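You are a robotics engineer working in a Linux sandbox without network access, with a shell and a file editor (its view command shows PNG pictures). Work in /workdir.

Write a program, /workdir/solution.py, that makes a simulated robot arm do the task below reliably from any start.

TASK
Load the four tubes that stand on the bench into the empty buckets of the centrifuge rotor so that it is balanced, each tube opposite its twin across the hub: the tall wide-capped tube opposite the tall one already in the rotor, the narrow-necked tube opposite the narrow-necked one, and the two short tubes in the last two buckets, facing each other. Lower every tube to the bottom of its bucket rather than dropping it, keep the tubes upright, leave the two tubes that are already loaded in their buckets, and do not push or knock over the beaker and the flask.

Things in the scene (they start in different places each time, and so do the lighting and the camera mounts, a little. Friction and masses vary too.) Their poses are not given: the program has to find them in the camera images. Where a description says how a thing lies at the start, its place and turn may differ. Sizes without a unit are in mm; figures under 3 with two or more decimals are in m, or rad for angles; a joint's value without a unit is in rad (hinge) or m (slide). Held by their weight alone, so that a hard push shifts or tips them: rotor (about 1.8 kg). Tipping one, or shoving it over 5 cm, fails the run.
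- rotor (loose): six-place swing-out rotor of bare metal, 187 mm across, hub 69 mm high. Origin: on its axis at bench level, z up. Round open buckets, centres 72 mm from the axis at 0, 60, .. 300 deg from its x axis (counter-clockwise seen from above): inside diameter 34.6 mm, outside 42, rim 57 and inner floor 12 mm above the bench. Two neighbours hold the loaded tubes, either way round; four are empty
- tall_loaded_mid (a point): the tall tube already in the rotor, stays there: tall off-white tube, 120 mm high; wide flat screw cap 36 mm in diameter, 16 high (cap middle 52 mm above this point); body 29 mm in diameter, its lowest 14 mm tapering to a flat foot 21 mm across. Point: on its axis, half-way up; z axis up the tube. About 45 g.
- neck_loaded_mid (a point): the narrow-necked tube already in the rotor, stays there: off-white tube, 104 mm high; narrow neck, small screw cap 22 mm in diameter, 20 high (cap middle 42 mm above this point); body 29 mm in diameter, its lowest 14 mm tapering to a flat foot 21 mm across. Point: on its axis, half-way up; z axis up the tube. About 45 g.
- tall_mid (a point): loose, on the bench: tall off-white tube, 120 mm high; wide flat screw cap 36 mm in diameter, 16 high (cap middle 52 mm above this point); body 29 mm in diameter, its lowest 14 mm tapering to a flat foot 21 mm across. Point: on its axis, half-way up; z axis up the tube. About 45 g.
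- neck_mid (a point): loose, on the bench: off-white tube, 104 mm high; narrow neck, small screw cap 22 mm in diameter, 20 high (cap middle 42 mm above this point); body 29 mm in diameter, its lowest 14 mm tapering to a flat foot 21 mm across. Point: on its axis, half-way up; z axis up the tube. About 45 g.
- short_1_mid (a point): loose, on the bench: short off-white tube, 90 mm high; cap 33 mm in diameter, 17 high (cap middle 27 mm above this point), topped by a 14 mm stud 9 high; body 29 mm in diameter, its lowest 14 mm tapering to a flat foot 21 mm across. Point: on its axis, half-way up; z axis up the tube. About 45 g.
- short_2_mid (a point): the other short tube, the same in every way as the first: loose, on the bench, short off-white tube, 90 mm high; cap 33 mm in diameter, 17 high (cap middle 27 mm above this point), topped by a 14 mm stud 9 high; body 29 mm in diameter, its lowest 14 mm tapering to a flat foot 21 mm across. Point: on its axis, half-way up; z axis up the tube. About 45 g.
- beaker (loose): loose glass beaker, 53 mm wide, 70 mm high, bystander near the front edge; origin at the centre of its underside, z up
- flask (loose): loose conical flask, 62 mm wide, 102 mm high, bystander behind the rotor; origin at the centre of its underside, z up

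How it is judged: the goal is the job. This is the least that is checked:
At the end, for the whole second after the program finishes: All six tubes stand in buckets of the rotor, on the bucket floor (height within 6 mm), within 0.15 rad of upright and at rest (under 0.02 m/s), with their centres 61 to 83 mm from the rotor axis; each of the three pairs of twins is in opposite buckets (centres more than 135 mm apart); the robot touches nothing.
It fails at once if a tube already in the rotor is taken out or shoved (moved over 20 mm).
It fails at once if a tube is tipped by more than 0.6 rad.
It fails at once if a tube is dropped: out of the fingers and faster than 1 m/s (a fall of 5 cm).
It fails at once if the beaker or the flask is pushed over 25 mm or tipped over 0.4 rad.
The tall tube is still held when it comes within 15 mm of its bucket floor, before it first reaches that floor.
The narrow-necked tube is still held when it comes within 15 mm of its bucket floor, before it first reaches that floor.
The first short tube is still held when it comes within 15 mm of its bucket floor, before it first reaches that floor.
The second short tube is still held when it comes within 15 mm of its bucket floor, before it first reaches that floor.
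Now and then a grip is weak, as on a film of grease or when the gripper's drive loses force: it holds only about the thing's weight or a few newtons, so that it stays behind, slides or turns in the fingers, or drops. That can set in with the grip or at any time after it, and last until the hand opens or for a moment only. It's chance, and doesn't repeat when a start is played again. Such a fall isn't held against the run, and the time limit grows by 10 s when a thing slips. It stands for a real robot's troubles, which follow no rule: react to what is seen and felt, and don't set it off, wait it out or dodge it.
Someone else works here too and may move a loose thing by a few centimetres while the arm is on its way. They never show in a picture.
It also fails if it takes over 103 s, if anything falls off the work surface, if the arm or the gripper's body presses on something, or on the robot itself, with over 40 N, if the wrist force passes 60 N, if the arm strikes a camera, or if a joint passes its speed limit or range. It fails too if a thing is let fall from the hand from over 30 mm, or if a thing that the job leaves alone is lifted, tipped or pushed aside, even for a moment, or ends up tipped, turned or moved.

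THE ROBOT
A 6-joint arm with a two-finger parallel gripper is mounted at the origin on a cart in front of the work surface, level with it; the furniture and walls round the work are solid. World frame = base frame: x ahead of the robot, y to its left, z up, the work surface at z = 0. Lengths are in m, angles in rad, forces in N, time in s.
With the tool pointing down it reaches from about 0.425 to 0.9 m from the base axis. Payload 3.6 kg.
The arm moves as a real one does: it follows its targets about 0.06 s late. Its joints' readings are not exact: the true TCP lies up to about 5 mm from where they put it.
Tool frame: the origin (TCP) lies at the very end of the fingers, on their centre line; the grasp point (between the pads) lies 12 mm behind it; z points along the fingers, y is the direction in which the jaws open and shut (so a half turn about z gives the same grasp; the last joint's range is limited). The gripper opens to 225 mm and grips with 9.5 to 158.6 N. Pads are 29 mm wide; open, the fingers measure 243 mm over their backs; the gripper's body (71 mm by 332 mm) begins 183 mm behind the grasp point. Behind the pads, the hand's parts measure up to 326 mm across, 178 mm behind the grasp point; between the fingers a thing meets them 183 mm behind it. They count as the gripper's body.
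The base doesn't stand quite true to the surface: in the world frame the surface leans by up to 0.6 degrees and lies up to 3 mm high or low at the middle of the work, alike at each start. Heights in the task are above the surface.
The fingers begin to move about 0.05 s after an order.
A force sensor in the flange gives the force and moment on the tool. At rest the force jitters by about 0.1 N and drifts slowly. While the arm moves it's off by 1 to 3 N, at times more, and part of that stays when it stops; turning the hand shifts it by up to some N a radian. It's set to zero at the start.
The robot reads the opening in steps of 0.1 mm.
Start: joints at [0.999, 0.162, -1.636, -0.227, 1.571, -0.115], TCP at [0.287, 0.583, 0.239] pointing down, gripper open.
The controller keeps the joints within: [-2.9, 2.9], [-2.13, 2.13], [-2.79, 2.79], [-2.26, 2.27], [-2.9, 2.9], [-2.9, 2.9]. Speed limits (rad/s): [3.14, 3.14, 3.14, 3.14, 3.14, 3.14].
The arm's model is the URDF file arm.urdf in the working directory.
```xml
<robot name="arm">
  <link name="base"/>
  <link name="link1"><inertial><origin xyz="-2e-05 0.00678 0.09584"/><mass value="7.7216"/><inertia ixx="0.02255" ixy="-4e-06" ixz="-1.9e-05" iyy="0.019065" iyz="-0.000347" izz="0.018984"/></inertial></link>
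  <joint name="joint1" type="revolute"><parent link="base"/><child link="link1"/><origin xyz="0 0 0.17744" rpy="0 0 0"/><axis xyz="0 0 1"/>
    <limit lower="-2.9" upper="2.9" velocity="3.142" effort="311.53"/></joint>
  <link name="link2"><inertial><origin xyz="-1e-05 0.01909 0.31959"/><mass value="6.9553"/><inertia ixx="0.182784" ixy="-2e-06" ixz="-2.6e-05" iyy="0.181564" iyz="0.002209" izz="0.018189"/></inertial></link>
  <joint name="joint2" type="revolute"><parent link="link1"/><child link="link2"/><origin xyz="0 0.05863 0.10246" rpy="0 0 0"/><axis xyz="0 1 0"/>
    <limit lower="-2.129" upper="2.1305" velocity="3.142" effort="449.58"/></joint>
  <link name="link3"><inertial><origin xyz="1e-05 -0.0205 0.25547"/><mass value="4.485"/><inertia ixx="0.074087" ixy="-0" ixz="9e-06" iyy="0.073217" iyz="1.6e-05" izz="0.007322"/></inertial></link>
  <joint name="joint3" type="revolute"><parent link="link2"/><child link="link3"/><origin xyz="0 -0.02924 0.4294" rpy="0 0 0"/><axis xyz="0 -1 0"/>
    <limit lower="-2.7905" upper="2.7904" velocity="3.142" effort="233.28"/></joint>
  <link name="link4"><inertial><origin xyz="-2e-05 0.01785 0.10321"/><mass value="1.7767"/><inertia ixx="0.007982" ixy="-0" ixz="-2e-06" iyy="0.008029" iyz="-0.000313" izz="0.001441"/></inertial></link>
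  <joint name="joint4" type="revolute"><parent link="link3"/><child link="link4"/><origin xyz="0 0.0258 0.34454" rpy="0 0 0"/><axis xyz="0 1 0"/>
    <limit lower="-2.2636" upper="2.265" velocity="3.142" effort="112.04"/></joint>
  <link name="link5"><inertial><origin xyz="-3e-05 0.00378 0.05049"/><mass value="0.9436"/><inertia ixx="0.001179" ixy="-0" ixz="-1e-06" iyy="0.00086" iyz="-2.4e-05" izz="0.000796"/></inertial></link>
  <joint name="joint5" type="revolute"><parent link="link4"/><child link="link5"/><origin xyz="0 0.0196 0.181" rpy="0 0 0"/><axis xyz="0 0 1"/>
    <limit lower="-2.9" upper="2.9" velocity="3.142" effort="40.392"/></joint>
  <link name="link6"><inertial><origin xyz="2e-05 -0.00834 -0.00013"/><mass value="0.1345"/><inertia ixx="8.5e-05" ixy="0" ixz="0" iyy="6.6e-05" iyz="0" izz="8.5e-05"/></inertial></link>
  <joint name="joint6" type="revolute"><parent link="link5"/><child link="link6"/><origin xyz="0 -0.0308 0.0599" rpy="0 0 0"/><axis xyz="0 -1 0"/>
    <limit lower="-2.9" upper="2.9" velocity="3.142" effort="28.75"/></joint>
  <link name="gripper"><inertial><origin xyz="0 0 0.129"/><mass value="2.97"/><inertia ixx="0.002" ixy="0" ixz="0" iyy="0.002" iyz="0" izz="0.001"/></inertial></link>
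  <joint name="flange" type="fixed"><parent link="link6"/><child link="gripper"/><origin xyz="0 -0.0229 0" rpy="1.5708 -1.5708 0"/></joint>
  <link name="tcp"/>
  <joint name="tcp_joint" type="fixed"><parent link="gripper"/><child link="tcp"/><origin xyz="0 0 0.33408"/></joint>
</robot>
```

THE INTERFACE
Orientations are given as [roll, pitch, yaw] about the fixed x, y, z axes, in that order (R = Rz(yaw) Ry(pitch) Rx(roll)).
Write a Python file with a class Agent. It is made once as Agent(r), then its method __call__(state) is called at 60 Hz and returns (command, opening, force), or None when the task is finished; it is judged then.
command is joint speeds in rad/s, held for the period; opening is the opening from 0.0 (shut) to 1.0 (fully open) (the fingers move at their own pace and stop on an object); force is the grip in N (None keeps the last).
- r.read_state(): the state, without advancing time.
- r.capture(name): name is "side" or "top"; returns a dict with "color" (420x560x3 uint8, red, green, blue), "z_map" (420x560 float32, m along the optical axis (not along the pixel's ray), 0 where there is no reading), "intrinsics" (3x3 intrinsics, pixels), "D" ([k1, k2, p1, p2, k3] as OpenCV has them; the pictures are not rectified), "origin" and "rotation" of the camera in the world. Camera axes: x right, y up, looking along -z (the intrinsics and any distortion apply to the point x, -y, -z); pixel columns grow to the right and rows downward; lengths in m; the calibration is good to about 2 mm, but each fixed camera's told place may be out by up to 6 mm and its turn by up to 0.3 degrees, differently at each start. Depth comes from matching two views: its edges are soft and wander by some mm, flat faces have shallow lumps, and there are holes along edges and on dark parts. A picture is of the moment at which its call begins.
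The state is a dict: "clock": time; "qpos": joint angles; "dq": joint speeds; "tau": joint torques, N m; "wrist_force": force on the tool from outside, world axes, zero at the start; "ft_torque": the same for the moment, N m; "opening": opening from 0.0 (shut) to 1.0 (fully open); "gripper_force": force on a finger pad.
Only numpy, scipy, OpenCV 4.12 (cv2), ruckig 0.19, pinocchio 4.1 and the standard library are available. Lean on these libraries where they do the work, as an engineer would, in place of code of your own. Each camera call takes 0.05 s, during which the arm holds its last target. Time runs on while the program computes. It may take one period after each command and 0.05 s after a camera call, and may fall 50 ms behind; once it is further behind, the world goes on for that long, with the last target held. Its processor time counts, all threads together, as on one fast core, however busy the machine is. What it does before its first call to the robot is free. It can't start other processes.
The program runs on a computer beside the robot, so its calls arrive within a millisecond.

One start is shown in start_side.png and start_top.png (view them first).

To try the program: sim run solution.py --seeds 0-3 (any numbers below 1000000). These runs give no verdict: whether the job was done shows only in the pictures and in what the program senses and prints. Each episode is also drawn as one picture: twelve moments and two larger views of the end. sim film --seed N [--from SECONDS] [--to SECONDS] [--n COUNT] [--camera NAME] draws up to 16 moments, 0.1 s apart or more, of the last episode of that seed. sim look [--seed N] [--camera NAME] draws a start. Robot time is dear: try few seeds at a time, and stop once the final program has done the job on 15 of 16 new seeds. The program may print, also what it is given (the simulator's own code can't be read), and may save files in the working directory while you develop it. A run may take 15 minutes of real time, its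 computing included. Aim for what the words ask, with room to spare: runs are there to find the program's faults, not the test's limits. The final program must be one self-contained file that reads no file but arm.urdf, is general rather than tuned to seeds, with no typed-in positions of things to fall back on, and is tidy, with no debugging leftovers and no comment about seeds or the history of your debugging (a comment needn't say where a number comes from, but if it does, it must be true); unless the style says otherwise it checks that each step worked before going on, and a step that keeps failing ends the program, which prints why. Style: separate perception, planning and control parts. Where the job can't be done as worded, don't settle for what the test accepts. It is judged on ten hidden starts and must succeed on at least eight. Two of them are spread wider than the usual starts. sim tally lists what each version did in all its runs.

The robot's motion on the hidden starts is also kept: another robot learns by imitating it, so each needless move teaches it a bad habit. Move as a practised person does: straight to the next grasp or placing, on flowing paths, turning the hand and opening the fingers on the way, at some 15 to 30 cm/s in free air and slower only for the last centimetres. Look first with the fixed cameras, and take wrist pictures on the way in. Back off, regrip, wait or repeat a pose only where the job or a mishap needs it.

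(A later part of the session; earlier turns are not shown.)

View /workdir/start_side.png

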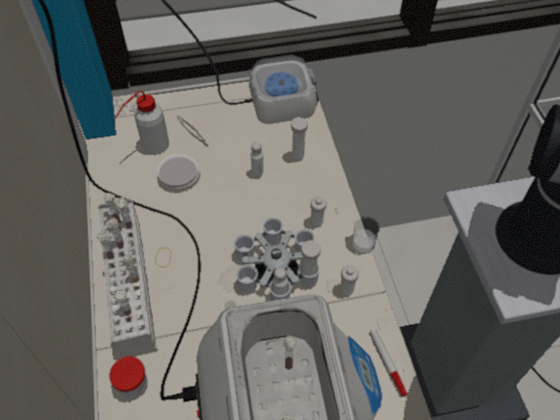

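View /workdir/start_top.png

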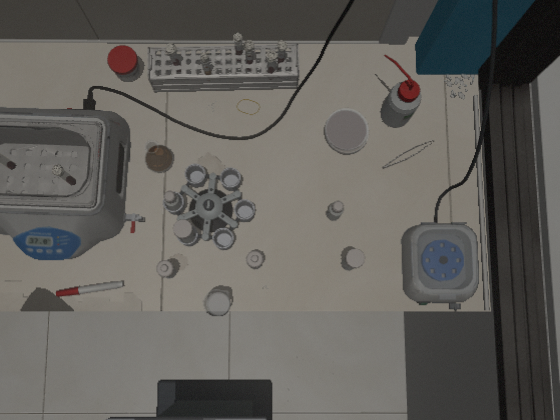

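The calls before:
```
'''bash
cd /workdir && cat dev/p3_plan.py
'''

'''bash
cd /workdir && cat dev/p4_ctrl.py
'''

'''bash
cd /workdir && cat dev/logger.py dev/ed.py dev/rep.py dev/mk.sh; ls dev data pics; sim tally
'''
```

```text
# -------------------------------------------------------------------------------------- planning

CRUISE, LIFT, APPROACH, CAREFUL, TOUCH = 0.26, 0.12, 0.075, 0.03, 0.015    # speeds
TURN_RATE = 1.2
HEADROOM = 0.012        # least height at which anything is passed over
SLIDE_ROOM = 0.014      # more of it under a held tube, which may slide down
HOVER = 0.007           # the last look is taken this far above a cap or rim
SLOW_STRETCH = 0.028    # the approach speed begins this far before the last look
FINGER_ROOM = 0.010     # between each open finger and the cap
BENCH_NOISE = 0.011     # heights below this are the bare bench
INNER_REACH = 0.43
TURNS = np.radians(np.arange(-180, 181, 5))
VANTAGE = np.array([0.37, 0.30, 0.28])    # from here the arm hides little of the bench
UNSEEN_FROM, UNSEEN_HEIGHT = 0.38, 0.2    # neither camera sees the bench further left than this


class Kinematics:
    """The arm's model, for hand poses in the bench frame."""

    def __init__(self):
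        self.model = pin.buildModelFromUrdf("arm.urdf")
        self.data = self.model.createData()
        self.tcp = self.model.getFrameId("tcp")
        self.lean = np.eye(3)       # turns the bench frame into the base frame
        self.error = np.zeros(3)    # where the hand is seen, less where the joints put it

    def _placement(self, q):
        pin.framesForwardKinematics(self.model, self.data, q)
        placement = self.data.oMf[self.tcp]
        return (self.lean.T @ (placement.translation - WORK_MIDDLE) + WORK_MIDDLE + self.error,
                self.lean.T @ placement.rotation)

    def pose(self, q, near_yaw=0.0):
        position, axes = self._placement(q)
        yaw = near_yaw + wrap(np.arctan2(axes[0, 1], -axes[1, 1]) - near_yaw, 2 * np.pi)
        return np.r_[position, yaw, np.arctan2(axes[2, 0], -axes[2, 2])]

    def solve(self, pose, q, steps=2):
        """Newton steps from the joint angles q towards the pose."""
        wanted = hand_axes(pose)
        for _ in range(steps):
            position, axes = self._placement(q)
            miss = np.r_[self.lean @ (pose[:3] - position), self.lean @ pin.log3(wanted @ axes.T)]
            jacobian = pin.computeFrameJacobian(self.model, self.data, q, self.tcp, pin.LOCAL_WORLD_ALIGNED)
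            q = q + jacobian.T @ np.linalg.solve(jacobian @ jacobian.T + 1e-5 * np.eye(6), miss)
        return q

    def reach(self, start, goal, q):
        """The joint angles after going from start to goal, or None if the arm cannot."""
        for pose in course(start, goal, 9)[1:]:
            q = self.solve(pose, q)
            if np.any(np.abs(q) > self.model.upperPositionLimit - 0.05):
                return None
        return q if np.linalg.norm(self._placement(q)[0] - goal[:3]) < 0.002 else None

    def forearm(self, q):
        """Points along the axis of the forearm and the wrist."""
        pin.forwardKinematics(self.model, self.data, q)
        elbow, wrist, flange = (self.data.oMi[joint].translation for joint in (3, 4, 6))
        return np.vstack([np.linspace(elbow, wrist, 6), np.linspace(wrist, flange, 6)])


def course(start, goal, count, bow=0.0):
    """Poses along a line, bowed by a share of its length and kept from coming too near the base."""
    poses = np.linspace(start, goal, count)
    bump = np.sin(np.linspace(0, np.pi, count))
    poses[:, :3] += bow * np.outer(bump, np.cross(UP, goal[:3] - start[:3]))
    radius = np.hypot(poses[:, 0], poses[:, 1])
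    lack = max(min(INNER_REACH, radius[0], radius[-1]) - radius.min(), 0)
    poses[:, :2] *= (1 + 1.2 * lack * bump / radius)[:, None]
    return poses


def hand_points(gap):
    """Points on the fingers and on the hand's body, in the tool frame."""
    faces = np.outer((-1, 1), (gap / 2, gap / 2 + FINGER_THICKNESS)).ravel()
    fingers = grid((-PAD_HALF_WIDTH, PAD_HALF_WIDTH), faces, -np.arange(0, BODY_START, 0.009))
    body = grid((-BODY_HALF_WIDTH, BODY_HALF_WIDTH), np.linspace(-BODY_HALF_LENGTH, BODY_HALF_LENGTH, 13),
                (-BODY_START, -(BODY_START + BODY_END) / 2, -BODY_END))
    return np.vstack([fingers, grid([0], faces, [0]), body])


@dataclass
class Grip:
    """Where a held tube is in the tool frame."""
    tube: Tube
    foot: np.ndarray
    axis: np.ndarray
    width: float

    @classmethod
    def between(cls, hand, tube, width=0.0):
        """The grip on a tube once the jaws have drawn it to their middle."""
        in_plane = hand_axes(hand) * [1, 0, 1]
        return cls(tube, (tube.foot - hand[:3]) @ in_plane, unit(tube.axis @ in_plane), width)

    def carry(self, hand):
        axes = hand_axes(hand)
        self.tube.foot, self.tube.axis = hand[:3] + axes @ self.foot, axes @ self.axis

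    def points(self):
        """Points round the tube, in the tool frame."""
        ring = circle(np.zeros(3), BODY_RADIUS, Y, np.cross(self.axis, Y))[::6, POINT]
        return np.vstack([self.foot + height * self.axis + ring for height in (0, 0.03, 0.06)])

    def swing(self, shift):
        """Take in that the tube has turned about its cap, so that its foot moved by shift along x."""
        length = self.tube.kind.cap_middle
        cap = self.foot + length * self.axis
        self.axis = unit(cap - self.foot - shift * X)
        self.foot = cap - length * self.axis

    def pose_for(self, foot, yaw, lean=0.0):
        """The hand pose that puts the tube's foot at a point, leaning by lean away from the yaw."""
        pose = np.r_[0, 0, 0, yaw, np.arctan2(self.axis[0], -self.axis[2]) + lean]
        pose[:3] = foot - hand_axes(pose) @ self.foot
        return pose


class Obstacles:
    """A height map, grown sideways by 0, 1, 2, ... cells."""
    LAYERS = 8

    def __init__(self, heights):
        heights = np.where(heights < BENCH_NOISE, 0, heights)
        layers = [np.where((MAP_Y > UNSEEN_FROM) & (MAP_X > WORK_LOW[0]), UNSEEN_HEIGHT, heights).astype(np.float32)]
        for shape in itertools.islice(itertools.cycle((cv2.MORPH_CROSS, cv2.MORPH_RECT)), self.LAYERS - 1):
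            layers.append(cv2.dilate(layers[-1], cv2.getStructuringElement(shape, (3, 3))))
        self.layers = np.array(layers)

    def depth(self, points, layers=-1):
        """How far below the top of the layer(s) the lowest of each set of points is."""
        cells = np.rint((points[..., :2] - MAP_CORNER) / MAP_CELL).astype(int)
        rows, cols = np.moveaxis(np.clip(cells, 0, np.subtract(MAP_SHAPE, 1)), -1, 0)
        return np.max(self.layers[layers][..., rows, cols] - points[..., 2], -1)

    def sinking(self, poses, points, layers=-1):
        """How far the hand would have to rise at each pose for the points to clear the layer(s)."""
        return self.depth(poses[:, None, :3] + points @ hand_axes(poses).transpose(0, 2, 1), layers)

    def room(self, poses, points):
        """The sideways clearance of the points at each pose."""
        return MAP_CELL * (np.sum(self.sinking(poses, points, slice(None)) < 0, 0) - 1)


def upper_hull(values):
    """The lowest concave curve over evenly spaced values."""
    index = np.arange(len(values))
    first, last = np.triu_indices(len(values), 1)
    part = (index - first[:, None]) / (last - first)[:, None]
    chords = values[first, None] + part * (values[last] - values[first])[:, None]
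    return np.where((part >= 0) & (part <= 1), chords, -np.inf).max(0)


def raised(pose, height):
    return np.r_[pose[:2], height, pose[3:]]


def route(obstacles, start, goal, gap, grip=None, rise=0.0):
    """Waypoints (pose, speed) from start, straight up by at least rise, past all obstacles, to goal."""
    hand, load = hand_points(gap), grip.points() if grip else None
    arch = min(0.1 * np.linalg.norm(goal[:2] - start[:2]), 0.02) * np.sin(np.linspace(0, np.pi, 25))
    options = []
    for bow in (0, 0.12, -0.12, 0.25, -0.25):
        poses = course(start, goal, len(arch), bow)
        sinking = obstacles.sinking(poses, hand)
        if grip:
            sinking = np.maximum(sinking, obstacles.sinking(poses, load) + SLIDE_ROOM)
        heights = poses[:, 2] + sinking + HEADROOM
        heights[0] = max(heights[0], start[2] + rise)
        heights[-1] = max(heights[-1], goal[2])
        poses[:, 2] = upper_hull(heights) + arch
        options.append(np.vstack([start, poses, goal]))
    shortest = min(options, key=lambda path: np.linalg.norm(np.diff(path[:, :3] * [1, 1, 1.5], axis=0), axis=1).sum())
    return [(pose, CRUISE) for pose in shortest[1:]]


def open_gap(kind):
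    return 2 * (max(kind.cap_radius, BODY_RADIUS) + FINGER_ROOM)


class Planner:
    """Chooses what to load next, and how to turn the hand for it."""

    def __init__(self, scene, kinematics):
        self.scene, self.kinematics = scene, kinematics
        self.camera = scene.cameras["side"]

    def buckets_for(self, kind):
        """The empty buckets in which a tube of this kind leads to a balanced rotor."""
        content = {tube.bucket: tube.kind for tube in self.scene.loaded}
        empty = [i for i in range(6) if i not in content]
        return ([i for i in empty if content.get((i + 3) % 6) is kind]
                or [i for i in empty if (i + 3) % 6 not in content])

    def next_job(self, hand, calibrated):
        """The tube and bucket that begin the shortest way through the rest of the job."""
        rotor, loose = self.scene.rotor, self.scene.loose
        plans = []
        for buckets in itertools.product(*(self.buckets_for(tube.kind) for tube in loose)):
            if len(set(buckets)) == len(buckets):
                for jobs in itertools.permutations(zip(loose, buckets)):
                    stops = [hand[:3]] + [p for tube, i in jobs for p in (tube.foot, rotor.bucket(i))]
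                    plans.append((np.linalg.norm(np.diff(stops, axis=0)[:, :2], axis=1).sum(), *jobs[0]))
        if not plans:
            raise Failure("the empty buckets cannot balance the rotor")
        # A tube that a mishap has touched comes first. The very first one must show the hand to the camera.
        delay = {tube: -tube.touched if calibrated else not self._shows_hand(tube, hand) for tube in loose}
        return min(plans, key=lambda plan: (delay[plan[1]], plan[0]))[1:]

    def _shows_hand(self, tube, hand):
        """Whether the side camera will see the fingers as they come down on this tube."""
        line_of_sight = np.linspace(tube.point(tube.kind.height + 0.04), self.camera.origin, 200)[:60]
        return (side_on(self.camera, self._grasps(tube, hand)[0]) < CLEAR_VIEW - 0.1
                and Obstacles(self.scene.fixed).depth(line_of_sight, 2) < 0)

    def _ranked(self, poses, obstacles, gap, hand):
        """Poses sorted by room for the hand, then by the side camera's view and by little turning."""
        room = obstacles.room(poses, hand_points(gap))
        cost = (150 * np.maximum(0.009 - room, 0) + 10 * (room < 0)
                + np.maximum(side_on(self.camera, poses) - 0.15, 0) + 0.25 * np.abs(poses[:, 3] - hand[3]))
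        return poses[np.argsort(cost)]

    def _grasps(self, tube, hand):
        poses = np.array([np.r_[tube.point(tube.kind.hold), hand[3] + turn, 0] for turn in TURNS])
        return self._ranked(poses, Obstacles(self.scene.obstacles(without=tube)), open_gap(tube.kind), hand)

    def _first_reachable(self, poses, hand, q):
        for pose in poses[:len(poses) // 3]:
            if self.kinematics.reach(hand, pose, q) is not None:
                return pose
        raise Failure("the arm cannot reach a tube or its bucket")

    def grasp(self, tube, hand, q):
        """The hand pose for taking a standing tube by its cap."""
        return self._first_reachable(self._grasps(tube, hand), hand, q)

    def seating(self, grip, bucket, hand, q):
        """The hand pose that stands the held tube on the floor of a bucket."""
        poses = np.array([grip.pose_for(self.scene.rotor.bucket(bucket), hand[3] + turn) for turn in TURNS])
        ranked = self._ranked(poses, Obstacles(self.scene.obstacles()), open_gap(grip.tube.kind), hand)
        return self._first_reachable(ranked, hand, q)

    def _clear_reach(self, obstacles, start, goal, q):
        """Like Kinematics.reach, for a leaning hand, whose forearm may come down among things."""
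        q = self.kinematics.reach(start, goal, q)
        if q is None or abs(q[3]) > 1.4:
            return None
        offsets = grid((-0.05, 0.05), (-0.05, 0.05), [-0.08])
        return q if obstacles.depth(self.kinematics.forearm(q)[:, None] + offsets).max() < 0 else None

    def _free_spots(self, heights, near, room):
        """Places on the bench with room round them, in sight and in reach, the nearest first."""
        free = cv2.distanceTransform(((heights < BENCH_NOISE) & WORK_AREA).astype(np.uint8), cv2.DIST_L2, 5) * MAP_CELL
        radius = np.hypot(MAP_X, MAP_Y)
        good = ((free > room) & (radius > INNER_REACH + 0.03) & (radius < 0.75) & (MAP_Y < 0))[::8, ::8]
        spots = np.c_[MAP_X[::8, ::8][good], MAP_Y[::8, ::8][good], np.zeros(good.sum())]
        return spots[np.argsort(np.linalg.norm(spots - near, axis=1))][:40]

    def standing(self, grip, hand, q):
        """The hand pose that stands the held tube on a free spot of the bench; or None."""
        heights = self.scene.obstacles(without=grip.tube)
        obstacles, points = Obstacles(heights), hand_points(open_gap(grip.tube.kind))
        for spot in self._free_spots(heights, hand[:3], 0.045):
            poses = np.array([grip.pose_for(spot, hand[3] + turn) for turn in sorted(TURNS[::3], key=abs)])
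            for pose in poses[obstacles.room(poses, points) > 0.011]:
                if self._clear_reach(obstacles, hand, pose, q) is not None:
                    return pose
        return None

    def _laying(self, grip, hand, q):
        """The hand pose that lays the held tube on a free spot from which it can be stood up; or None."""
        kind = grip.tube.kind
        heights = self.scene.obstacles(without=grip.tube)
        obstacles, cap_ahead = Obstacles(heights), np.sign(grip.axis[0])
        for spot in self._free_spots(heights, hand[:3], 0.06):
            for turn in sorted(TURNS[::6], key=abs):
                axis = cap_ahead * heading(hand[3] + turn)
                laid = Tube(kind, spot - axis * kind.height / 2 + (BODY_RADIUS + 0.002) * UP, axis)
                pose = grip.pose_for(laid.foot, hand[3] + turn, -cap_ahead * np.pi / 2)
                if obstacles.room(pose[None], hand_points(open_gap(kind)))[0] < 0.005:
                    continue
                there = self._clear_reach(obstacles, hand, pose, q)
                if there is not None and next(self._fallen_grasps(laid, obstacles, [0.78], 0.017, pose, there), None):
                    return pose
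        return None

    def _fallen_grasps(self, tube, obstacles, leans, least_room, hand, q):
        """Yield the hand poses, with their joint angles, that take a fallen tube leaning towards its cap."""
        kind = tube.kind
        points = hand_points(open_gap(kind) - 0.006)
        yaws = hand[3] + wrap(np.arctan2(tube.axis[1], tube.axis[0]) + np.array([0, np.pi]) - hand[3], 2 * np.pi)
        ways = sorted(zip(yaws, (-1, 1)), key=lambda way: abs(way[0] - hand[3]))
        holds = [kind.cap_middle, *np.arange(kind.profile[2][0] - 0.022, 0.02, -0.008)]
        for lean, (yaw, sign) in itertools.product(leans, ways):
            grasps = np.array([np.r_[tube.point(hold), yaw, sign * lean] for hold in holds])
            grasps[:, :3] += 0.009 * hand_axes(grasps)[..., 2]
            grasps[:, 2] = np.maximum(grasps[:, 2], 0.003 + PAD_HALF_WIDTH * abs(np.sin(lean)))
            for grasp in grasps[obstacles.room(grasps, points) >= least_room][:1]:
                if (there := self._clear_reach(obstacles, hand, grasp, q)) is not None:
                    yield grasp, there

    def righting(self, tube, hand, q):
        """Poses for taking a fallen tube and for setting it down again, upright if that can be done.

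        The hand takes it leaning towards the cap and stands it up by leaning the other way.
        """
        obstacles = Obstacles(self.scene.obstacles(without=tube))
        fallen_by = np.arccos(tube.axis[2])
        leans = sorted(np.arange(-0.78, 1, 0.13), key=lambda lean: abs(lean - fallen_by / 2))
        ways = ((self.standing, [lean for lean in leans if fallen_by - lean < 1.1]),
                (self._laying, sorted(leans, key=abs)))
        for least_room, (setting_down, usable) in itertools.product((0.008, 0.002, 0), ways):
            for grasp, there in self._fallen_grasps(tube, obstacles, usable, least_room, hand, q):
                release = setting_down(Grip.between(grasp, tube), grasp, there)
                if release is not None:
                    return grasp, release
        raise Failure(f"the {tube.kind.name} tube has fallen where the hand cannot take it")
```

```text
# --------------------------------------------------------------------------------------- control

GRIP_FORCE, WEAK_FORCE = 14.0, 5.0
CONTACT_FORCE = 4.5
SENSOR_HEIGHT = 0.41    # about how far the force sensor is above a held tube's foot
NUDGE = 0.0035          # sideways step away from a rim that a tube has met
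MOST_SLIDE = 0.028      # a tube that slides further down has left the fingers
SLIDE_SEEN, SWING_SEEN = 0.007, 0.011    # smaller readings may be the depth's noise
SWING_ALLOWED = 0.006   # the tapered foot finds its way in from this far off
ATTEMPTS = 6


class Mishap(Exception):
    """A step did not work and is to be tried again."""


class Arm:
    """Moves the hand through waypoints. A lead point runs along them, and the hand follows its
    moving average, which rounds every corner, start and stop."""
    WINDOW = np.hanning(25)[1:-1] / np.hanning(25).sum()
    LAG, INERTIA = 0.053, 0.0015    # a joint trails its target by these times its speed and acceleration
    STICTION = np.array([3.5, 5.5, 5.5, 6.0, 0, 0]) * 1e-3    # extra travel of its target before it reverses

    def __init__(self, kinematics, state):
        self.kinematics, self.state = kinematics, state
        self.q = np.array(state["qpos"], float)
        self.target = self.q.copy()
        self.drag = np.zeros(6)
        self.direction = np.zeros(6)
        self.trail = np.tile(kinematics.pose(self.q), (len(self.WINDOW), 1))
        self.waypoints = deque()
        self.wrenches = deque(maxlen=12)
        self.wanted_gap = self.gap

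    @property
    def lead(self):
        return self.trail[-1].copy()

    @property
    def pose(self):
        return self.kinematics.pose(self.state["qpos"], self.trail[0, 3])

    @property
    def gap(self):
        return self.state["opening"] * STROKE

    @property
    def arrived(self):
        return not self.waypoints and np.ptp(self.trail[2:], axis=0).max() < 1e-9

    def sense(self, state):
        """Take in a new state, and estimate how far friction holds each joint back."""
        if 0 < state["clock"] - self.state["clock"] < 1.5 * DT:
            acceleration = (state["dq"] - self.state["dq"]) / DT
            drag = self.target - state["qpos"] - self.LAG * state["dq"] - self.INERTIA * acceleration
            self.drag += 0.3 * (np.clip(drag, -0.012, 0.012) - self.drag)
        self.state = state
        self.wrenches.append(np.r_[state["wrist_force"], state["ft_torque"]])

    def wrench(self, samples):
        """Force and moment on the hand, averaged over the latest samples."""
        return np.mean(list(self.wrenches)[-samples:], 0)

    def go(self, waypoints):
        self.waypoints = deque(waypoints)

    def halt(self, overrun=0.0):
        """Stop at once, this far above the height the hand has reached."""
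        self.trail[:] = raised(self.WINDOW @ self.trail, self.pose[2] + overrun)
        self.waypoints.clear()

    def calibrate(self, error):
        """Take in that the hand is really this far from where it was believed to be."""
        self.kinematics.error += error
        self.trail[:, :3] += error

    def command(self):
        lead, time = self.lead, DT
        while self.waypoints and time > 0:
            target, speed = self.waypoints[0]
            needed = max(np.linalg.norm(target[:3] - lead[:3]) / speed, np.abs(target[3:] - lead[3:]).max() / TURN_RATE)
            if needed <= time:
                lead = self.waypoints.popleft()[0]
            else:
                lead = lead + (target - lead) * time / needed
            time -= needed
        self.trail = np.vstack([self.trail[1:], lead])
        q = self.kinematics.solve(self.WINDOW @ self.trail, self.q)
        direction = np.clip(self.direction + (q - self.q) / 5e-4, -1, 1)
        self.drag += self.STICTION * (direction - self.direction) / 2
        self.q, self.direction = q, direction
        speeds = (self.q + self.drag - self.target) / DT
        speeds /= max(1, np.abs(speeds).max() / 2.5)
        self.target += speeds * DT
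        return speeds, self.wanted_gap / STROKE, GRIP_FORCE


class Agent:
    """The job, step by step. Each step is a generator that yields once per control period."""

    def __init__(self, robot):
        self.robot = robot
        self.kinematics = Kinematics()
        self.scene = self.planner = self.arm = self.steps = None
        self.calibrated = False
        self.grip = None
        self.taken_at = None      # the hand's pose as it closed on the tube
        self.weakened = False     # whether the present grip has been felt to give
        self.chores = deque()     # work on the last picture, done a piece per period

    def __call__(self, state):
        try:
            if self.steps is None:
                self.begin(state)
            self.arm.sense(state)
            if self.grip:
                self.grip.carry(self.arm.pose)
            if self.chores:
                self.chores.popleft()()
            next(self.steps)
        except StopIteration:
            return None
        except Failure as failure:
            print(f"Stopped: {failure}.")
            return None
        return self.arm.command()

    def begin(self, state):
        self.scene = Scene(self.robot.capture("top"), self.robot.capture("side"))
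        self.kinematics.lean = Rotation.from_rotvec(self.scene.lean).as_matrix()
        self.planner = Planner(self.scene, self.kinematics)
        self.arm = Arm(self.kinematics, state)
        self.rest_yaw = self.arm.lead[3]
        self.steps = self.load_rotor()

    def load_rotor(self):
        mishaps = Counter()
        while self.scene.loose:
            troubled = [tube for tube in self.scene.loose if tube.held or tube.lost or not tube.standing]
            tube, bucket = (troubled[0], None) if troubled else self.planner.next_job(self.arm.lead, self.calibrated)
            try:
                if tube.held:
                    yield from self.set_down(self.planner.standing(self.grip, self.arm.lead, self.arm.q))
                elif tube.lost:
                    yield from self.search(tube)
                elif not tube.standing:
                    yield from self.stand_up(tube)
                else:
                    yield from self.pick(tube)
                    yield from self.insert(tube, bucket)
            except Mishap as mishap:
                mishaps[tube] += 1
                print(f"The {tube.kind.name} tube: {mishap}.")
                if mishaps[tube] == ATTEMPTS:
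                    raise Failure(f"the {tube.kind.name} tube went wrong {ATTEMPTS} times") from mishap
        yield from self.finish()

    # Looking

    def look(self, name):
        self.chores.clear()
        return View(self.scene.cameras[name], self.robot.capture(name), self.arm.pose, self.arm.gap)

    def measure_hand(self, view):
        """Correct where the hand is believed to be: wholly at first sight, later along the jaws."""
        if not self.calibrated and (error := body_error(view, self.arm.pose)) is not None:
            self.arm.calibrate(error)
        error = pad_error(view, self.arm.pose, self.arm.gap)
        if error is not None and (not self.calibrated or np.linalg.norm(error) < 0.007):
            self.arm.calibrate(error)
            self.calibrated = True
        if self.grip:
            self.grip.carry(self.arm.pose)

    def review(self, view, subject):
        """Have the coming periods look whether things other than the subject have been moved."""
        self.chores.extend(partial(self.scene.follow_tube, view, tube) for tube in self.scene.loose
                           if tube is not subject and tube.standing and not tube.lost)
        self.chores.append(partial(self.scene.follow_clutter, view))

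    # Moving

    @staticmethod
    def wait(seconds, until=lambda: False):
        for _ in range(round(seconds / DT)):
            if until():
                return
            yield

    def check_hold(self):
        """Note whether the grip gives, and stop if the tube has left the fingers."""
        arm = self.arm
        if not self.grip:
            return
        if arm.gap < self.grip.width - 0.003:
            tube = self.let_go()
            tube.foot, tube.axis, tube.lost = tube.foot * [1, 1, 0], UP.copy(), True
            if np.linalg.norm(arm.pose[:2] - self.taken_at[:2]) < 0.02:
                arm.halt(0.01)
            elif arm.waypoints and arm.waypoints[0][1] < CRUISE:
                arm.halt()
            arm.go([])
            raise Mishap("it slipped out of the fingers")
        self.weakened |= arm.state["gripper_force"] < WEAK_FORCE

    def travel(self, hover, gap=None, rise=0.0):
        """Follow a free route that ends coming down slowly through the pose hover."""
        arm, start = self.arm, self.arm.lead
        waypoints = route(Obstacles(self.scene.obstacles()), start, raised(hover, hover[2] + SLOW_STRETCH),
                          gap or arm.gap, self.grip, rise)
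        if rise:
            waypoints.insert(0, (raised(start, start[2] + 0.015), LIFT))
        arm.go(waypoints + [(hover, APPROACH), (raised(hover, hover[2] - 0.003), APPROACH)])
        while len(arm.waypoints) > 1:
            self.check_hold()
            if self.grip and self.weakened and rise and np.linalg.norm(arm.pose[:3] - self.taken_at[:3]) < 0.03:
                yield from self.put_back()
            if gap and (gap < arm.gap - 0.03 or np.linalg.norm(arm.pose[:2] - start[:2]) > 0.01):
                arm.wanted_gap = gap
            yield
        if gap:
            arm.wanted_gap = gap

    def settle(self):
        for _ in self.wait(8.0, lambda: self.arm.arrived):
            self.check_hold()
            yield

    def descend(self, waypoints):
        """Follow waypoints down until the hand meets something. Returns the wrench felt, or None."""
        arm = self.arm
        arm.go(waypoints)
        for _ in self.wait(0.15):    # the jolt of a camera call dies away
            self.check_hold()
            yield
        free = arm.wrench(4)
        while not arm.arrived:
            self.check_hold()
            if (arm.wrench(2) - free)[2] > CONTACT_FORCE:
                arm.halt()
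                return arm.wrench(1) - free
            yield
        return None

    def close_on(self, tube, width, tolerance=0.003):
        arm = self.arm
        arm.wanted_gap, tube.touched = 0.0, True
        # The joints jerk as they reverse, so the hand starts upwards before it holds the tube.
        arm.go([(raised(arm.lead, arm.lead[2] + 0.002), TOUCH)])
        gaps = deque([np.inf] * 4, maxlen=4)
        for _ in self.wait(1.5, lambda: arm.gap < width + tolerance and gaps[0] - arm.gap < 0.0003):
            gaps.append(arm.gap)
            yield
        if abs(arm.gap - width) > tolerance:
            yield from self.release(tube)
            raise Mishap("the fingers did not close on it as expected")
        self.taken_at, self.weakened, tube.held = raised(arm.lead, arm.pose[2]), False, True
        self.grip = Grip.between(arm.pose, tube, arm.gap)

    def let_go(self):
        tube, self.grip = self.grip.tube, None
        self.arm.wanted_gap, tube.held = open_gap(tube.kind) - 0.004, False
        return tube

    def release(self, tube):
        if self.grip:
            self.let_go()
        self.arm.wanted_gap = open_gap(tube.kind) - 0.004
        yield from self.wait(1.0, lambda: self.arm.gap > self.arm.wanted_gap - 0.008)
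        if self.arm.gap < self.arm.wanted_gap - 0.008:
            raise Failure("the fingers do not open")

    # The steps of the job

    def pick(self, tube):
        arm, scene, kind = self.arm, self.scene, tube.kind
        grasp = self.planner.grasp(tube, arm.lead, arm.q)
        for _ in range(ATTEMPTS):
            hover = raised(grasp, tube.foot[2] + kind.height + HOVER + (0 if self.calibrated else 0.012))
            if np.linalg.norm(arm.lead[:2] - grasp[:2]) < 0.005 and arm.lead[2] < hover[2]:
                grasp[3] = arm.lead[3]
            else:
                yield from self.travel(hover, open_gap(kind))
            arm.wanted_gap = open_gap(kind)
            view = self.look("side")
            self.measure_hand(view)
            if not scene.follow_tube(view, tube):
                yield
                above = self.look("top")
                if not scene.follow_tube(above, tube) and (scene.is_gone(view, tube) or scene.is_gone(above, tube)):
                    tube.lost = True
                    arm.go([])
                    raise Mishap("it is no longer in its place")
            self.chores.append(partial(scene.follow_rotor, view))
            self.review(view, tube)
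            if np.linalg.norm(tube.foot[:2] - grasp[:2]) < 0.008:
                break
            grasp = self.planner.grasp(tube, arm.lead, arm.q)
        else:
            raise Mishap("it does not stay in one place")
        grasp[:3] = tube.point(kind.hold - 0.001)
        over = raised(grasp, max(arm.lead[2] - 0.003, grasp[2]))
        if (yield from self.descend([(over, APPROACH), (grasp, APPROACH)])) is not None:
            tube.touched = True
            arm.go([(raised(arm.lead, hover[2] + SLOW_STRETCH), LIFT)])
            yield from self.wait(2.0, lambda: arm.arrived)
            raise Mishap("the fingers met something on the way down")
        yield from self.close_on(tube, 2 * kind.cap_radius)

    def insert(self, tube, bucket):
        arm, scene, grip = self.arm, self.scene, self.grip
        seat = self.planner.seating(grip, bucket, arm.lead, arm.q)
        rise = 0.06
        for _ in range(ATTEMPTS):
            yield from self.travel(raised(seat, seat[2] + RIM_HEIGHT - FLOOR_HEIGHT + HOVER), rise=rise)
            view = self.look("side")
            self.measure_hand(view)
            scene.follow_rotor(view)
            self.review(view, tube)
            planned, seat, rise = seat, grip.pose_for(scene.rotor.bucket(bucket), seat[3]), 0
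            if np.linalg.norm(seat - planned) < 0.006:
                break
        else:
            raise Mishap("the rotor does not stay in one place")
        slide, swing = -(cap_rise(view, tube) or 0), foot_swing(view, tube, arm.pose)
        doubtful = self.weakened or slide > SLIDE_SEEN or abs(swing) > SWING_SEEN
        if abs(swing) > (SWING_ALLOWED if doubtful else SWING_SEEN):
            seat = yield from self.straighten(bucket, seat[3])
        yield from self.lower(bucket, seat, doubtful)
        tube.bucket, tube.foot, tube.axis = bucket, scene.rotor.bucket(bucket), UP.copy()
        yield from self.release(tube)

    def straighten(self, bucket, yaw, least=SWING_ALLOWED):
        """Measure the tube's swing at rest above its bucket and lean the hand so that it is upright."""
        arm, grip = self.arm, self.grip
        arm.go([(raised(arm.lead, arm.lead[2] + 0.014), APPROACH)])
        for _ in range(3):
            yield from self.settle()
            views = [self.look("side") for _ in range(3)]
            self.measure_hand(views[0])
            self.scene.follow_rotor(views[0])
            swing = np.mean([foot_swing(view, grip.tube, arm.pose) for view in views])
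            if abs(swing) > least:
                grip.swing(swing)
            if abs(swing) < SWING_SEEN:
                break
            arm.go([(grip.pose_for(self.scene.rotor.bucket(bucket, grip.tube.foot[2]), yaw), APPROACH)])
        return grip.pose_for(self.scene.rotor.bucket(bucket), yaw)

    def lower(self, bucket, seat, careful):
        """Lower the tube to the bucket's floor, and aim again if it meets the rim."""
        arm, grip = self.arm, self.grip
        for tries_left in (2, 1, 0):
            speed = CAREFUL if careful else APPROACH
            felt = yield from self.descend([(raised(seat, arm.lead[2] - 0.003), speed),
                                            (raised(seat, seat[2] + 0.003), speed),
                                            (raised(seat, seat[2] - 0.005), TOUCH)])
            short_by = arm.pose[2] - seat[2]
            if felt is not None and short_by < 0.005:
                return
            if short_by < MOST_SLIDE:    # the tube may have slid in the fingers, either way
                rise = cap_rise(self.look("side"), Tube(grip.tube.kind, self.scene.rotor.bucket(bucket)))
                if rise is None or rise < 0.009:
                    return
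                grip.foot += (rise - short_by) * grip.axis
                break
            if not tries_left:
                break
            push = np.cross(UP, felt[3:]) / SENSOR_HEIGHT    # more exact than the force sideways
            if np.linalg.norm(push) > 0.42 * felt[2]:        # the tapered foot is on the rim's edge
                seat[:3] += NUDGE * unit(push)
                arm.go([(raised(arm.lead, arm.lead[2] + 0.008), CAREFUL)])
                yield from self.settle()
            else:
                seat = yield from self.straighten(bucket, seat[3], least=0)
            careful = True
        raise Mishap("it does not go down to the floor of its bucket")

    def finish(self):
        """Lift the hand clear and check that every tube is seated."""
        clear = Obstacles(self.scene.obstacles()).sinking(self.arm.lead[None], hand_points(self.arm.gap))[0]
        self.arm.go([(raised(self.arm.lead, self.arm.lead[2] + max(clear + 0.03, 0)), CRUISE)])
        yield from self.settle()
        view = self.look("side")
        for tube in self.scene.tubes:
            if (cap_rise(view, tube) or 0) > 0.015:
                raise Failure(f"a {tube.kind.name} tube does not seem to be seated")
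        print("The rotor is loaded and balanced.")

    # Making up for mishaps

    def put_back(self):
        """Stand a tube that is barely lifted back in its place, to take a new grip."""
        tube = self.grip.tube
        self.arm.halt(0.003)
        yield from self.descend([(self.taken_at, APPROACH)])
        yield from self.release(tube)
        tube.foot[2] = FLOOR_HEIGHT if tube.foot[2] > 0.008 else 0.0
        raise Mishap("the grip gave as it was lifted")

    def set_down(self, pose):
        """Carry the held tube to a pose on the bench and let it go there."""
        if pose is None:
            raise Failure("there is no room to set a tube down")
        tube = self.grip.tube
        yield from self.travel(raised(pose, pose[2] + 0.012), rise=0.03)
        yield from self.descend([(raised(pose, pose[2] - 0.008), TOUCH)])
        yield from self.release(tube)
        if tube.standing:
            tube.foot, tube.axis = tube.foot * [1, 1, 0], UP.copy()
        else:
            tube.lost = True

    def search(self, tube):
        """Find a lost tube: standing below the hand, or else anywhere, seen with the arm out of the way."""
        arm, scene = self.arm, self.scene
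        yield from self.settle()
        yield from self.wait(0.2)
        if tube.standing and self.found_upright(self.look("side"), tube, 0.03):
            return
        arm.go(route(Obstacles(scene.obstacles()), arm.lead, np.r_[VANTAGE, self.rest_yaw, 0], arm.gap, rise=0.08))
        yield from self.settle()
        last = None
        for _ in range(20):
            views = [self.look("top"), self.look("side")]
            scene.follow_rotor(views[0])
            for other in scene.loose:
                if other is not tube and other.standing and not scene.follow_tube(views[0], other):
                    other.lost = other.lost or scene.is_gone(views[0], other)
            if scene.find_fallen(views, tube):
                if last is not None and np.linalg.norm(tube.point(tube.kind.height / 2) - last) < 0.003:
                    tube.lost = False
                    scene.follow_clutter(views[0])
                    raise Mishap("it has fallen over")
                last = tube.point(tube.kind.height / 2)
            elif self.found_upright(views[0], tube, 0.5):
                return
            yield from self.wait(0.4)
        raise Failure(f"the {tube.kind.name} tube is nowhere to be seen at rest")

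    def found_upright(self, view, tube, reach):
        """Whether a lost tube is seen standing in a bucket, or on the bench within reach of its last place."""
        bucket = self.scene.bucket_with(view, tube.kind)
        if bucket is None:
            tube.foot[2] = 0
            return self.scene.follow_tube(view, tube, reach)
        tube.foot, tube.axis, tube.lost = self.scene.rotor.bucket(bucket), UP.copy(), False
        if bucket in self.planner.buckets_for(tube.kind):
            tube.bucket = bucket
        return True

    def stand_up(self, tube):
        """Take a fallen tube and stand it on the bench, or turn it so that this can be done next."""
        arm, kind = self.arm, tube.kind
        grasp, release = self.planner.righting(tube, arm.lead, arm.q)
        yield from self.travel(raised(grasp, grasp[2] + 0.025), open_gap(kind) - 0.006)
        yield from self.descend([(raised(grasp, grasp[2] + 0.008), APPROACH), (grasp, CAREFUL)])
        try:
            yield from self.close_on(tube, 2 * BODY_RADIUS, 0.009)
        except Mishap:
            tube.lost = True
            raise
        yield from self.set_down(release)
```

```text

# ---- development logging only
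import pickle as _pk, time as _tm, os as _os
np.set_printoptions(precision=2, suppress=True, linewidth=170)
_Base = Agent
_A = []
def _t(): return round(_A[0]._st['clock'], 2)
def _spy(name, fmt):
    f = globals()[name]
    def g(*a, **k):
        pre = fmt(a, None, True); r = f(*a, **k); print(f'[{_t()} {name[:3]} {fmt(a, r, pre)}]', end=' '); return r
    globals()[name] = g
for _n in ('body_error', 'pad_error'): _spy(_n, lambda a, r, pre: None if r is None else r * 1000)
for _n in ('cap_rise', 'foot_swing'): _spy(_n, lambda a, r, pre: None if r is None else (a[1].kind.name[:5], round(float(r) * 1000, 1)))
_ft = Scene.follow_tube
def _ft2(s, v, t, *a, **k):
    o = t.foot.copy(); r = _ft(s, v, t, *a, **k)
    if np.abs(o - t.foot).max() > 0 or (not r and np.linalg.norm(t.foot[:2] - _A[0].arm.pose[:2]) < 0.03): print(_t(), 'follow', t.kind.name, r, o * 1000, (t.foot - o) * 1000)
    return r
Scene.follow_tube = _ft2
_fr = Scene.follow_rotor
def _fr2(s, v):
    o = s.rotor; r = _fr(s, v)
    if o is not s.rotor: print(_t(), 'rotor', r, (s.rotor.centre - o.centre) * 1000, np.degrees(s.rotor.angle - o.angle))
    return r
Scene.follow_rotor = _fr2
class _R:
    def __init__(s, r): s.r = r; s.shots = []
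    def read_state(s): return s.r.read_state()
    def capture(s, n):
        st = s.r.read_state(); c = s.r.capture(n); a = _A[0]
        ex = None
        if a.arm is not None: ex = dict(pose=a.arm.pose, gap=a.arm.gap, rotor=(a.scene.rotor.centre.copy(), a.scene.rotor.angle), tubes=[(t.kind.name, t.foot.copy(), t.axis.copy(), t.bucket, t.held) for t in a.scene.tubes])
        s.shots.append((n, st, c, ex)); return c
class Agent(_Base):
    def __init__(s, r):
        _A.append(s); s._r = _R(r); super().__init__(s._r); s._log = []
    def descend(s, w):
        g = w[-1][0]; r = yield from super().descend(w)
        if r is not None or s.grip: print(_t(), 'descend', r, (s.arm.pose - g)[:3] * 1000)
        return r
    def close_on(s, t, *w):
        yield from super().close_on(t, *w); print(_t(), 'grip', t.kind.name[:5], round(s.arm.gap * 1000, 1), 'view %.2f' % side_on(s.planner.camera, s.arm.pose))
    def _dump(s):
        key = '%.0f' % (s._r.shots[0][2]['origin'][0] * 1e6)
        _pk.dump((s._log, s._r.shots), open(f'data/run_{key}.pkl', 'wb')); return key
    def __call__(s, st):
        w = bool(s.grip and st['gripper_force'] < 5)
        if w != getattr(s, '_w', False): print(round(st['clock'], 2), 'WEAK' if w else 'weak over', round(st['gripper_force'], 2))
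        s._w = w
        s._st = st; t0 = _tm.process_time()
        try: out = super().__call__(st)
        except Exception:
            print('log', s._dump()); raise
        if s.arm is not None:
            s._log.append((st, s.arm.pose, s.arm.WINDOW @ s.arm.trail, s.arm.q.copy(), _tm.process_time() - t0, s.arm.wanted_gap))
        if np.linalg.norm(st['wrist_force']) > 22: print(_t(), 'HIGH', st['wrist_force'], s.arm.pose, s._dump())
        if out is None:
            t = np.array([l[0]['clock'] for l in s._log]); d = np.diff(t)
            print('gaps', [(round(float(a), 1), round(float(b), 3)) for a, b in zip(t, d) if b > 0.02 and abs(b - 0.0667) > 0.002], 'end', _t(), 'log', s._dump())
        return out
def sub(path,pairs):
    s=open(path).read()
    for a,b in pairs:
        assert a in s,(path,a)
        s=s.replace(a,b)
    open(path,'w').write(s)
def cut(path,a,b,new):
    s=open(path).read();i=s.index(a);j=s.index(b,i) if b else len(s)
    open(path,'w').write(s[:i]+new+s[j:])
P1,P2,P3,P4=['/workdir/dev/'+n for n in ('p1_head.py','p2_perc.py','p3_plan.py','p4_ctrl.py')]
import sys,os,time,pickle; sys.path.insert(0,'/workdir'); os.chdir('/workdir')
import solution
from solution import *
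np.set_printoptions(precision=2,suppress=True,linewidth=160)
KINDS={k.name:k for k in (TALL,NECK,SHORT)}
def loadrun(key):
    log,shots=pickle.load(open(f'/workdir/data/run_{key}.pkl','rb'))
    return log,shots,Scene(shots[0][2],shots[1][2])
def restore(sc,shot):
    n,st,c,ex=shot
    sc.rotor=Rotor(*ex['rotor']);sc.tubes=[Tube(KINDS[t[0]],t[1].copy(),t[2].copy(),*t[3:]) for t in ex['tubes']]
    return View(sc.cameras[n],c,ex['pose'],ex['gap'])
def draw(view,sets,size=(100,110),z=6,centre=None,depth=False):
    uvs=[view.camera.project(s[:,:3]) for s in sets];uv=np.vstack(uvs) if uvs else None
    c=((uv.min(0)+uv.max(0))/2).astype(int) if centre is None else view.camera.project(centre[None])[0].astype(int)
    lo=np.clip(c-np.array(size)//2,0,np.array([560,420])-size);sl=np.s_[lo[1]:lo[1]+size[1],lo[0]:lo[0]+size[0]]
    im=view.colour[sl][...,::-1]
    im=cv2.convertScaleAbs(im,alpha=230/np.percentile(im,98))
    if depth: im=cv2.applyColorMap((np.clip(view.cloud[sl][...,2]/0.2,0,1)*255).astype(np.uint8),cv2.COLORMAP_TURBO)
    im=cv2.resize(im,None,fx=z,fy=z,interpolation=cv2.INTER_CUBIC)
    for uv,col in zip(uvs,[(0,0,255),(0,255,0),(255,0,0),(255,0,255)]*9):
        for u,v in np.rint((uv-lo+.5)*z-.5).astype(int): cv2.circle(im,(u,v),1,col,-1)
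    return im
cd /workdir; sh dev/build.sh; cat dev/logged.py dev/inject.py > dev/exp.py; echo "PLAN=$1" >> dev/exp.py
data:
cap0.pkl
cap1.pkl
cap2.pkl
cap3.pkl
cap4.pkl
cap5.pkl
cap6.pkl
cap7.pkl
probe.pkl
run_295538.pkl
run_295781.pkl
run_296710.pkl
run_299301.pkl
run_300370.pkl
run_303561.pkl
run_305443.pkl
run_308392.pkl
run_319182.pkl
run_319404.pkl
run_319548.pkl
run_320503.pkl
run_321374.pkl

dev:
build.sh
ed.py
exp.py
grab.py
inject.py
j.py
logged.py
logger.py
mk.sh
p1_head.py
p2_perc.py
p3_plan.py
p4_ctrl.py
perc0.py
pl.py
probe.py
rep.py
t1.py
t10.py
t11.py
t12.py
t13.py
t2.py
t3.py
t4.py
t5.py
t6.py
t7.py
t8.py
t9.py
util.py
v1.py
v2.py
v3.py
v4.py
v5.py
v6.py
v7.py

pics:
a.png
all_side.png
all_top.png
b.png
film_10_1.png
film_11_1.png
film_13_1.png
film_13_2.png
film_14_1.png
film_16_1.png
film_16_2.png
film_20_4.png
film_20_5.png
film_20_6.png
film_20_7.png
film_21_0.png
film_23_5.png
film_23_6.png
film_25_5.png
film_25_6.png
film_31_10.png
film_31_11.png
film_31_12.png
film_31_13.png
film_31_14.png
film_31_15.png
film_32_13.png
film_9_1.png
part_0_5.png
part_1_13.png
versions 1-1: 8 runs
version 2, dev/probe.py: 1 runs, on seeds 1; peak wrist force 11 N, highest fall 0 mm, largest shift of a thing to be left alone 0 mm
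version 3, dev/logged.py: 1 runs, on seeds 1; peak wrist force 4 N, highest fall 0 mm, largest shift of a thing to be left alone 0 mm
version 4, dev/logged.py: 1 runs, on seeds 1; peak wrist force 25 N, highest fall 0 mm, largest shift of a thing to be left alone 0 mm
version 5, dev/logged.py: 2 runs, on seeds 1-2; peak wrist force 8 N, highest fall 0 mm, largest shift of a thing to be left alone 0 mm
version 6, dev/exp.py: 1 runs, on seeds 1; peak wrist force 8 N, highest fall 30 mm, largest shift of a thing to be left alone 0 mm
version 7, dev/logged.py: 2 runs, on seeds 1-2; peak wrist force 10 N, highest fall 0 mm, largest shift of a thing to be left alone 0 mm
version 8, dev/logged.py: 4 runs, on seeds 4-7; peak wrist force 13 N, highest fall 0 mm, largest shift of a thing to be left alone 0 mm
version 9, dev/exp.py: 1 runs, on seeds 0; peak wrist force 16 N, highest fall 0 mm, largest shift of a thing to be left alone 0 mm
version 10, dev/exp.py: 2 runs, on seeds 5-6; peak wrist force 9 N, highest fall 66 mm, largest shift of a thing to be left alone 6 mm
version 11, dev/exp.py: 2 runs, on seeds 5-6; peak wrist force 14 N, highest fall 66 mm, largest shift of a thing to be left alone 227 mm
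version 12, dev/logged.py: 6 runs, on seeds 10-15; peak wrist force 62 N, highest fall 0 mm, largest shift of a thing to be left alone 0 mm
version 13, dev/logged.py: 1 runs, on seeds 13; peak wrist force 61 N, highest fall 0 mm, largest shift of a thing to be left alone 0 mm
The program as it stands hasn't run.
```

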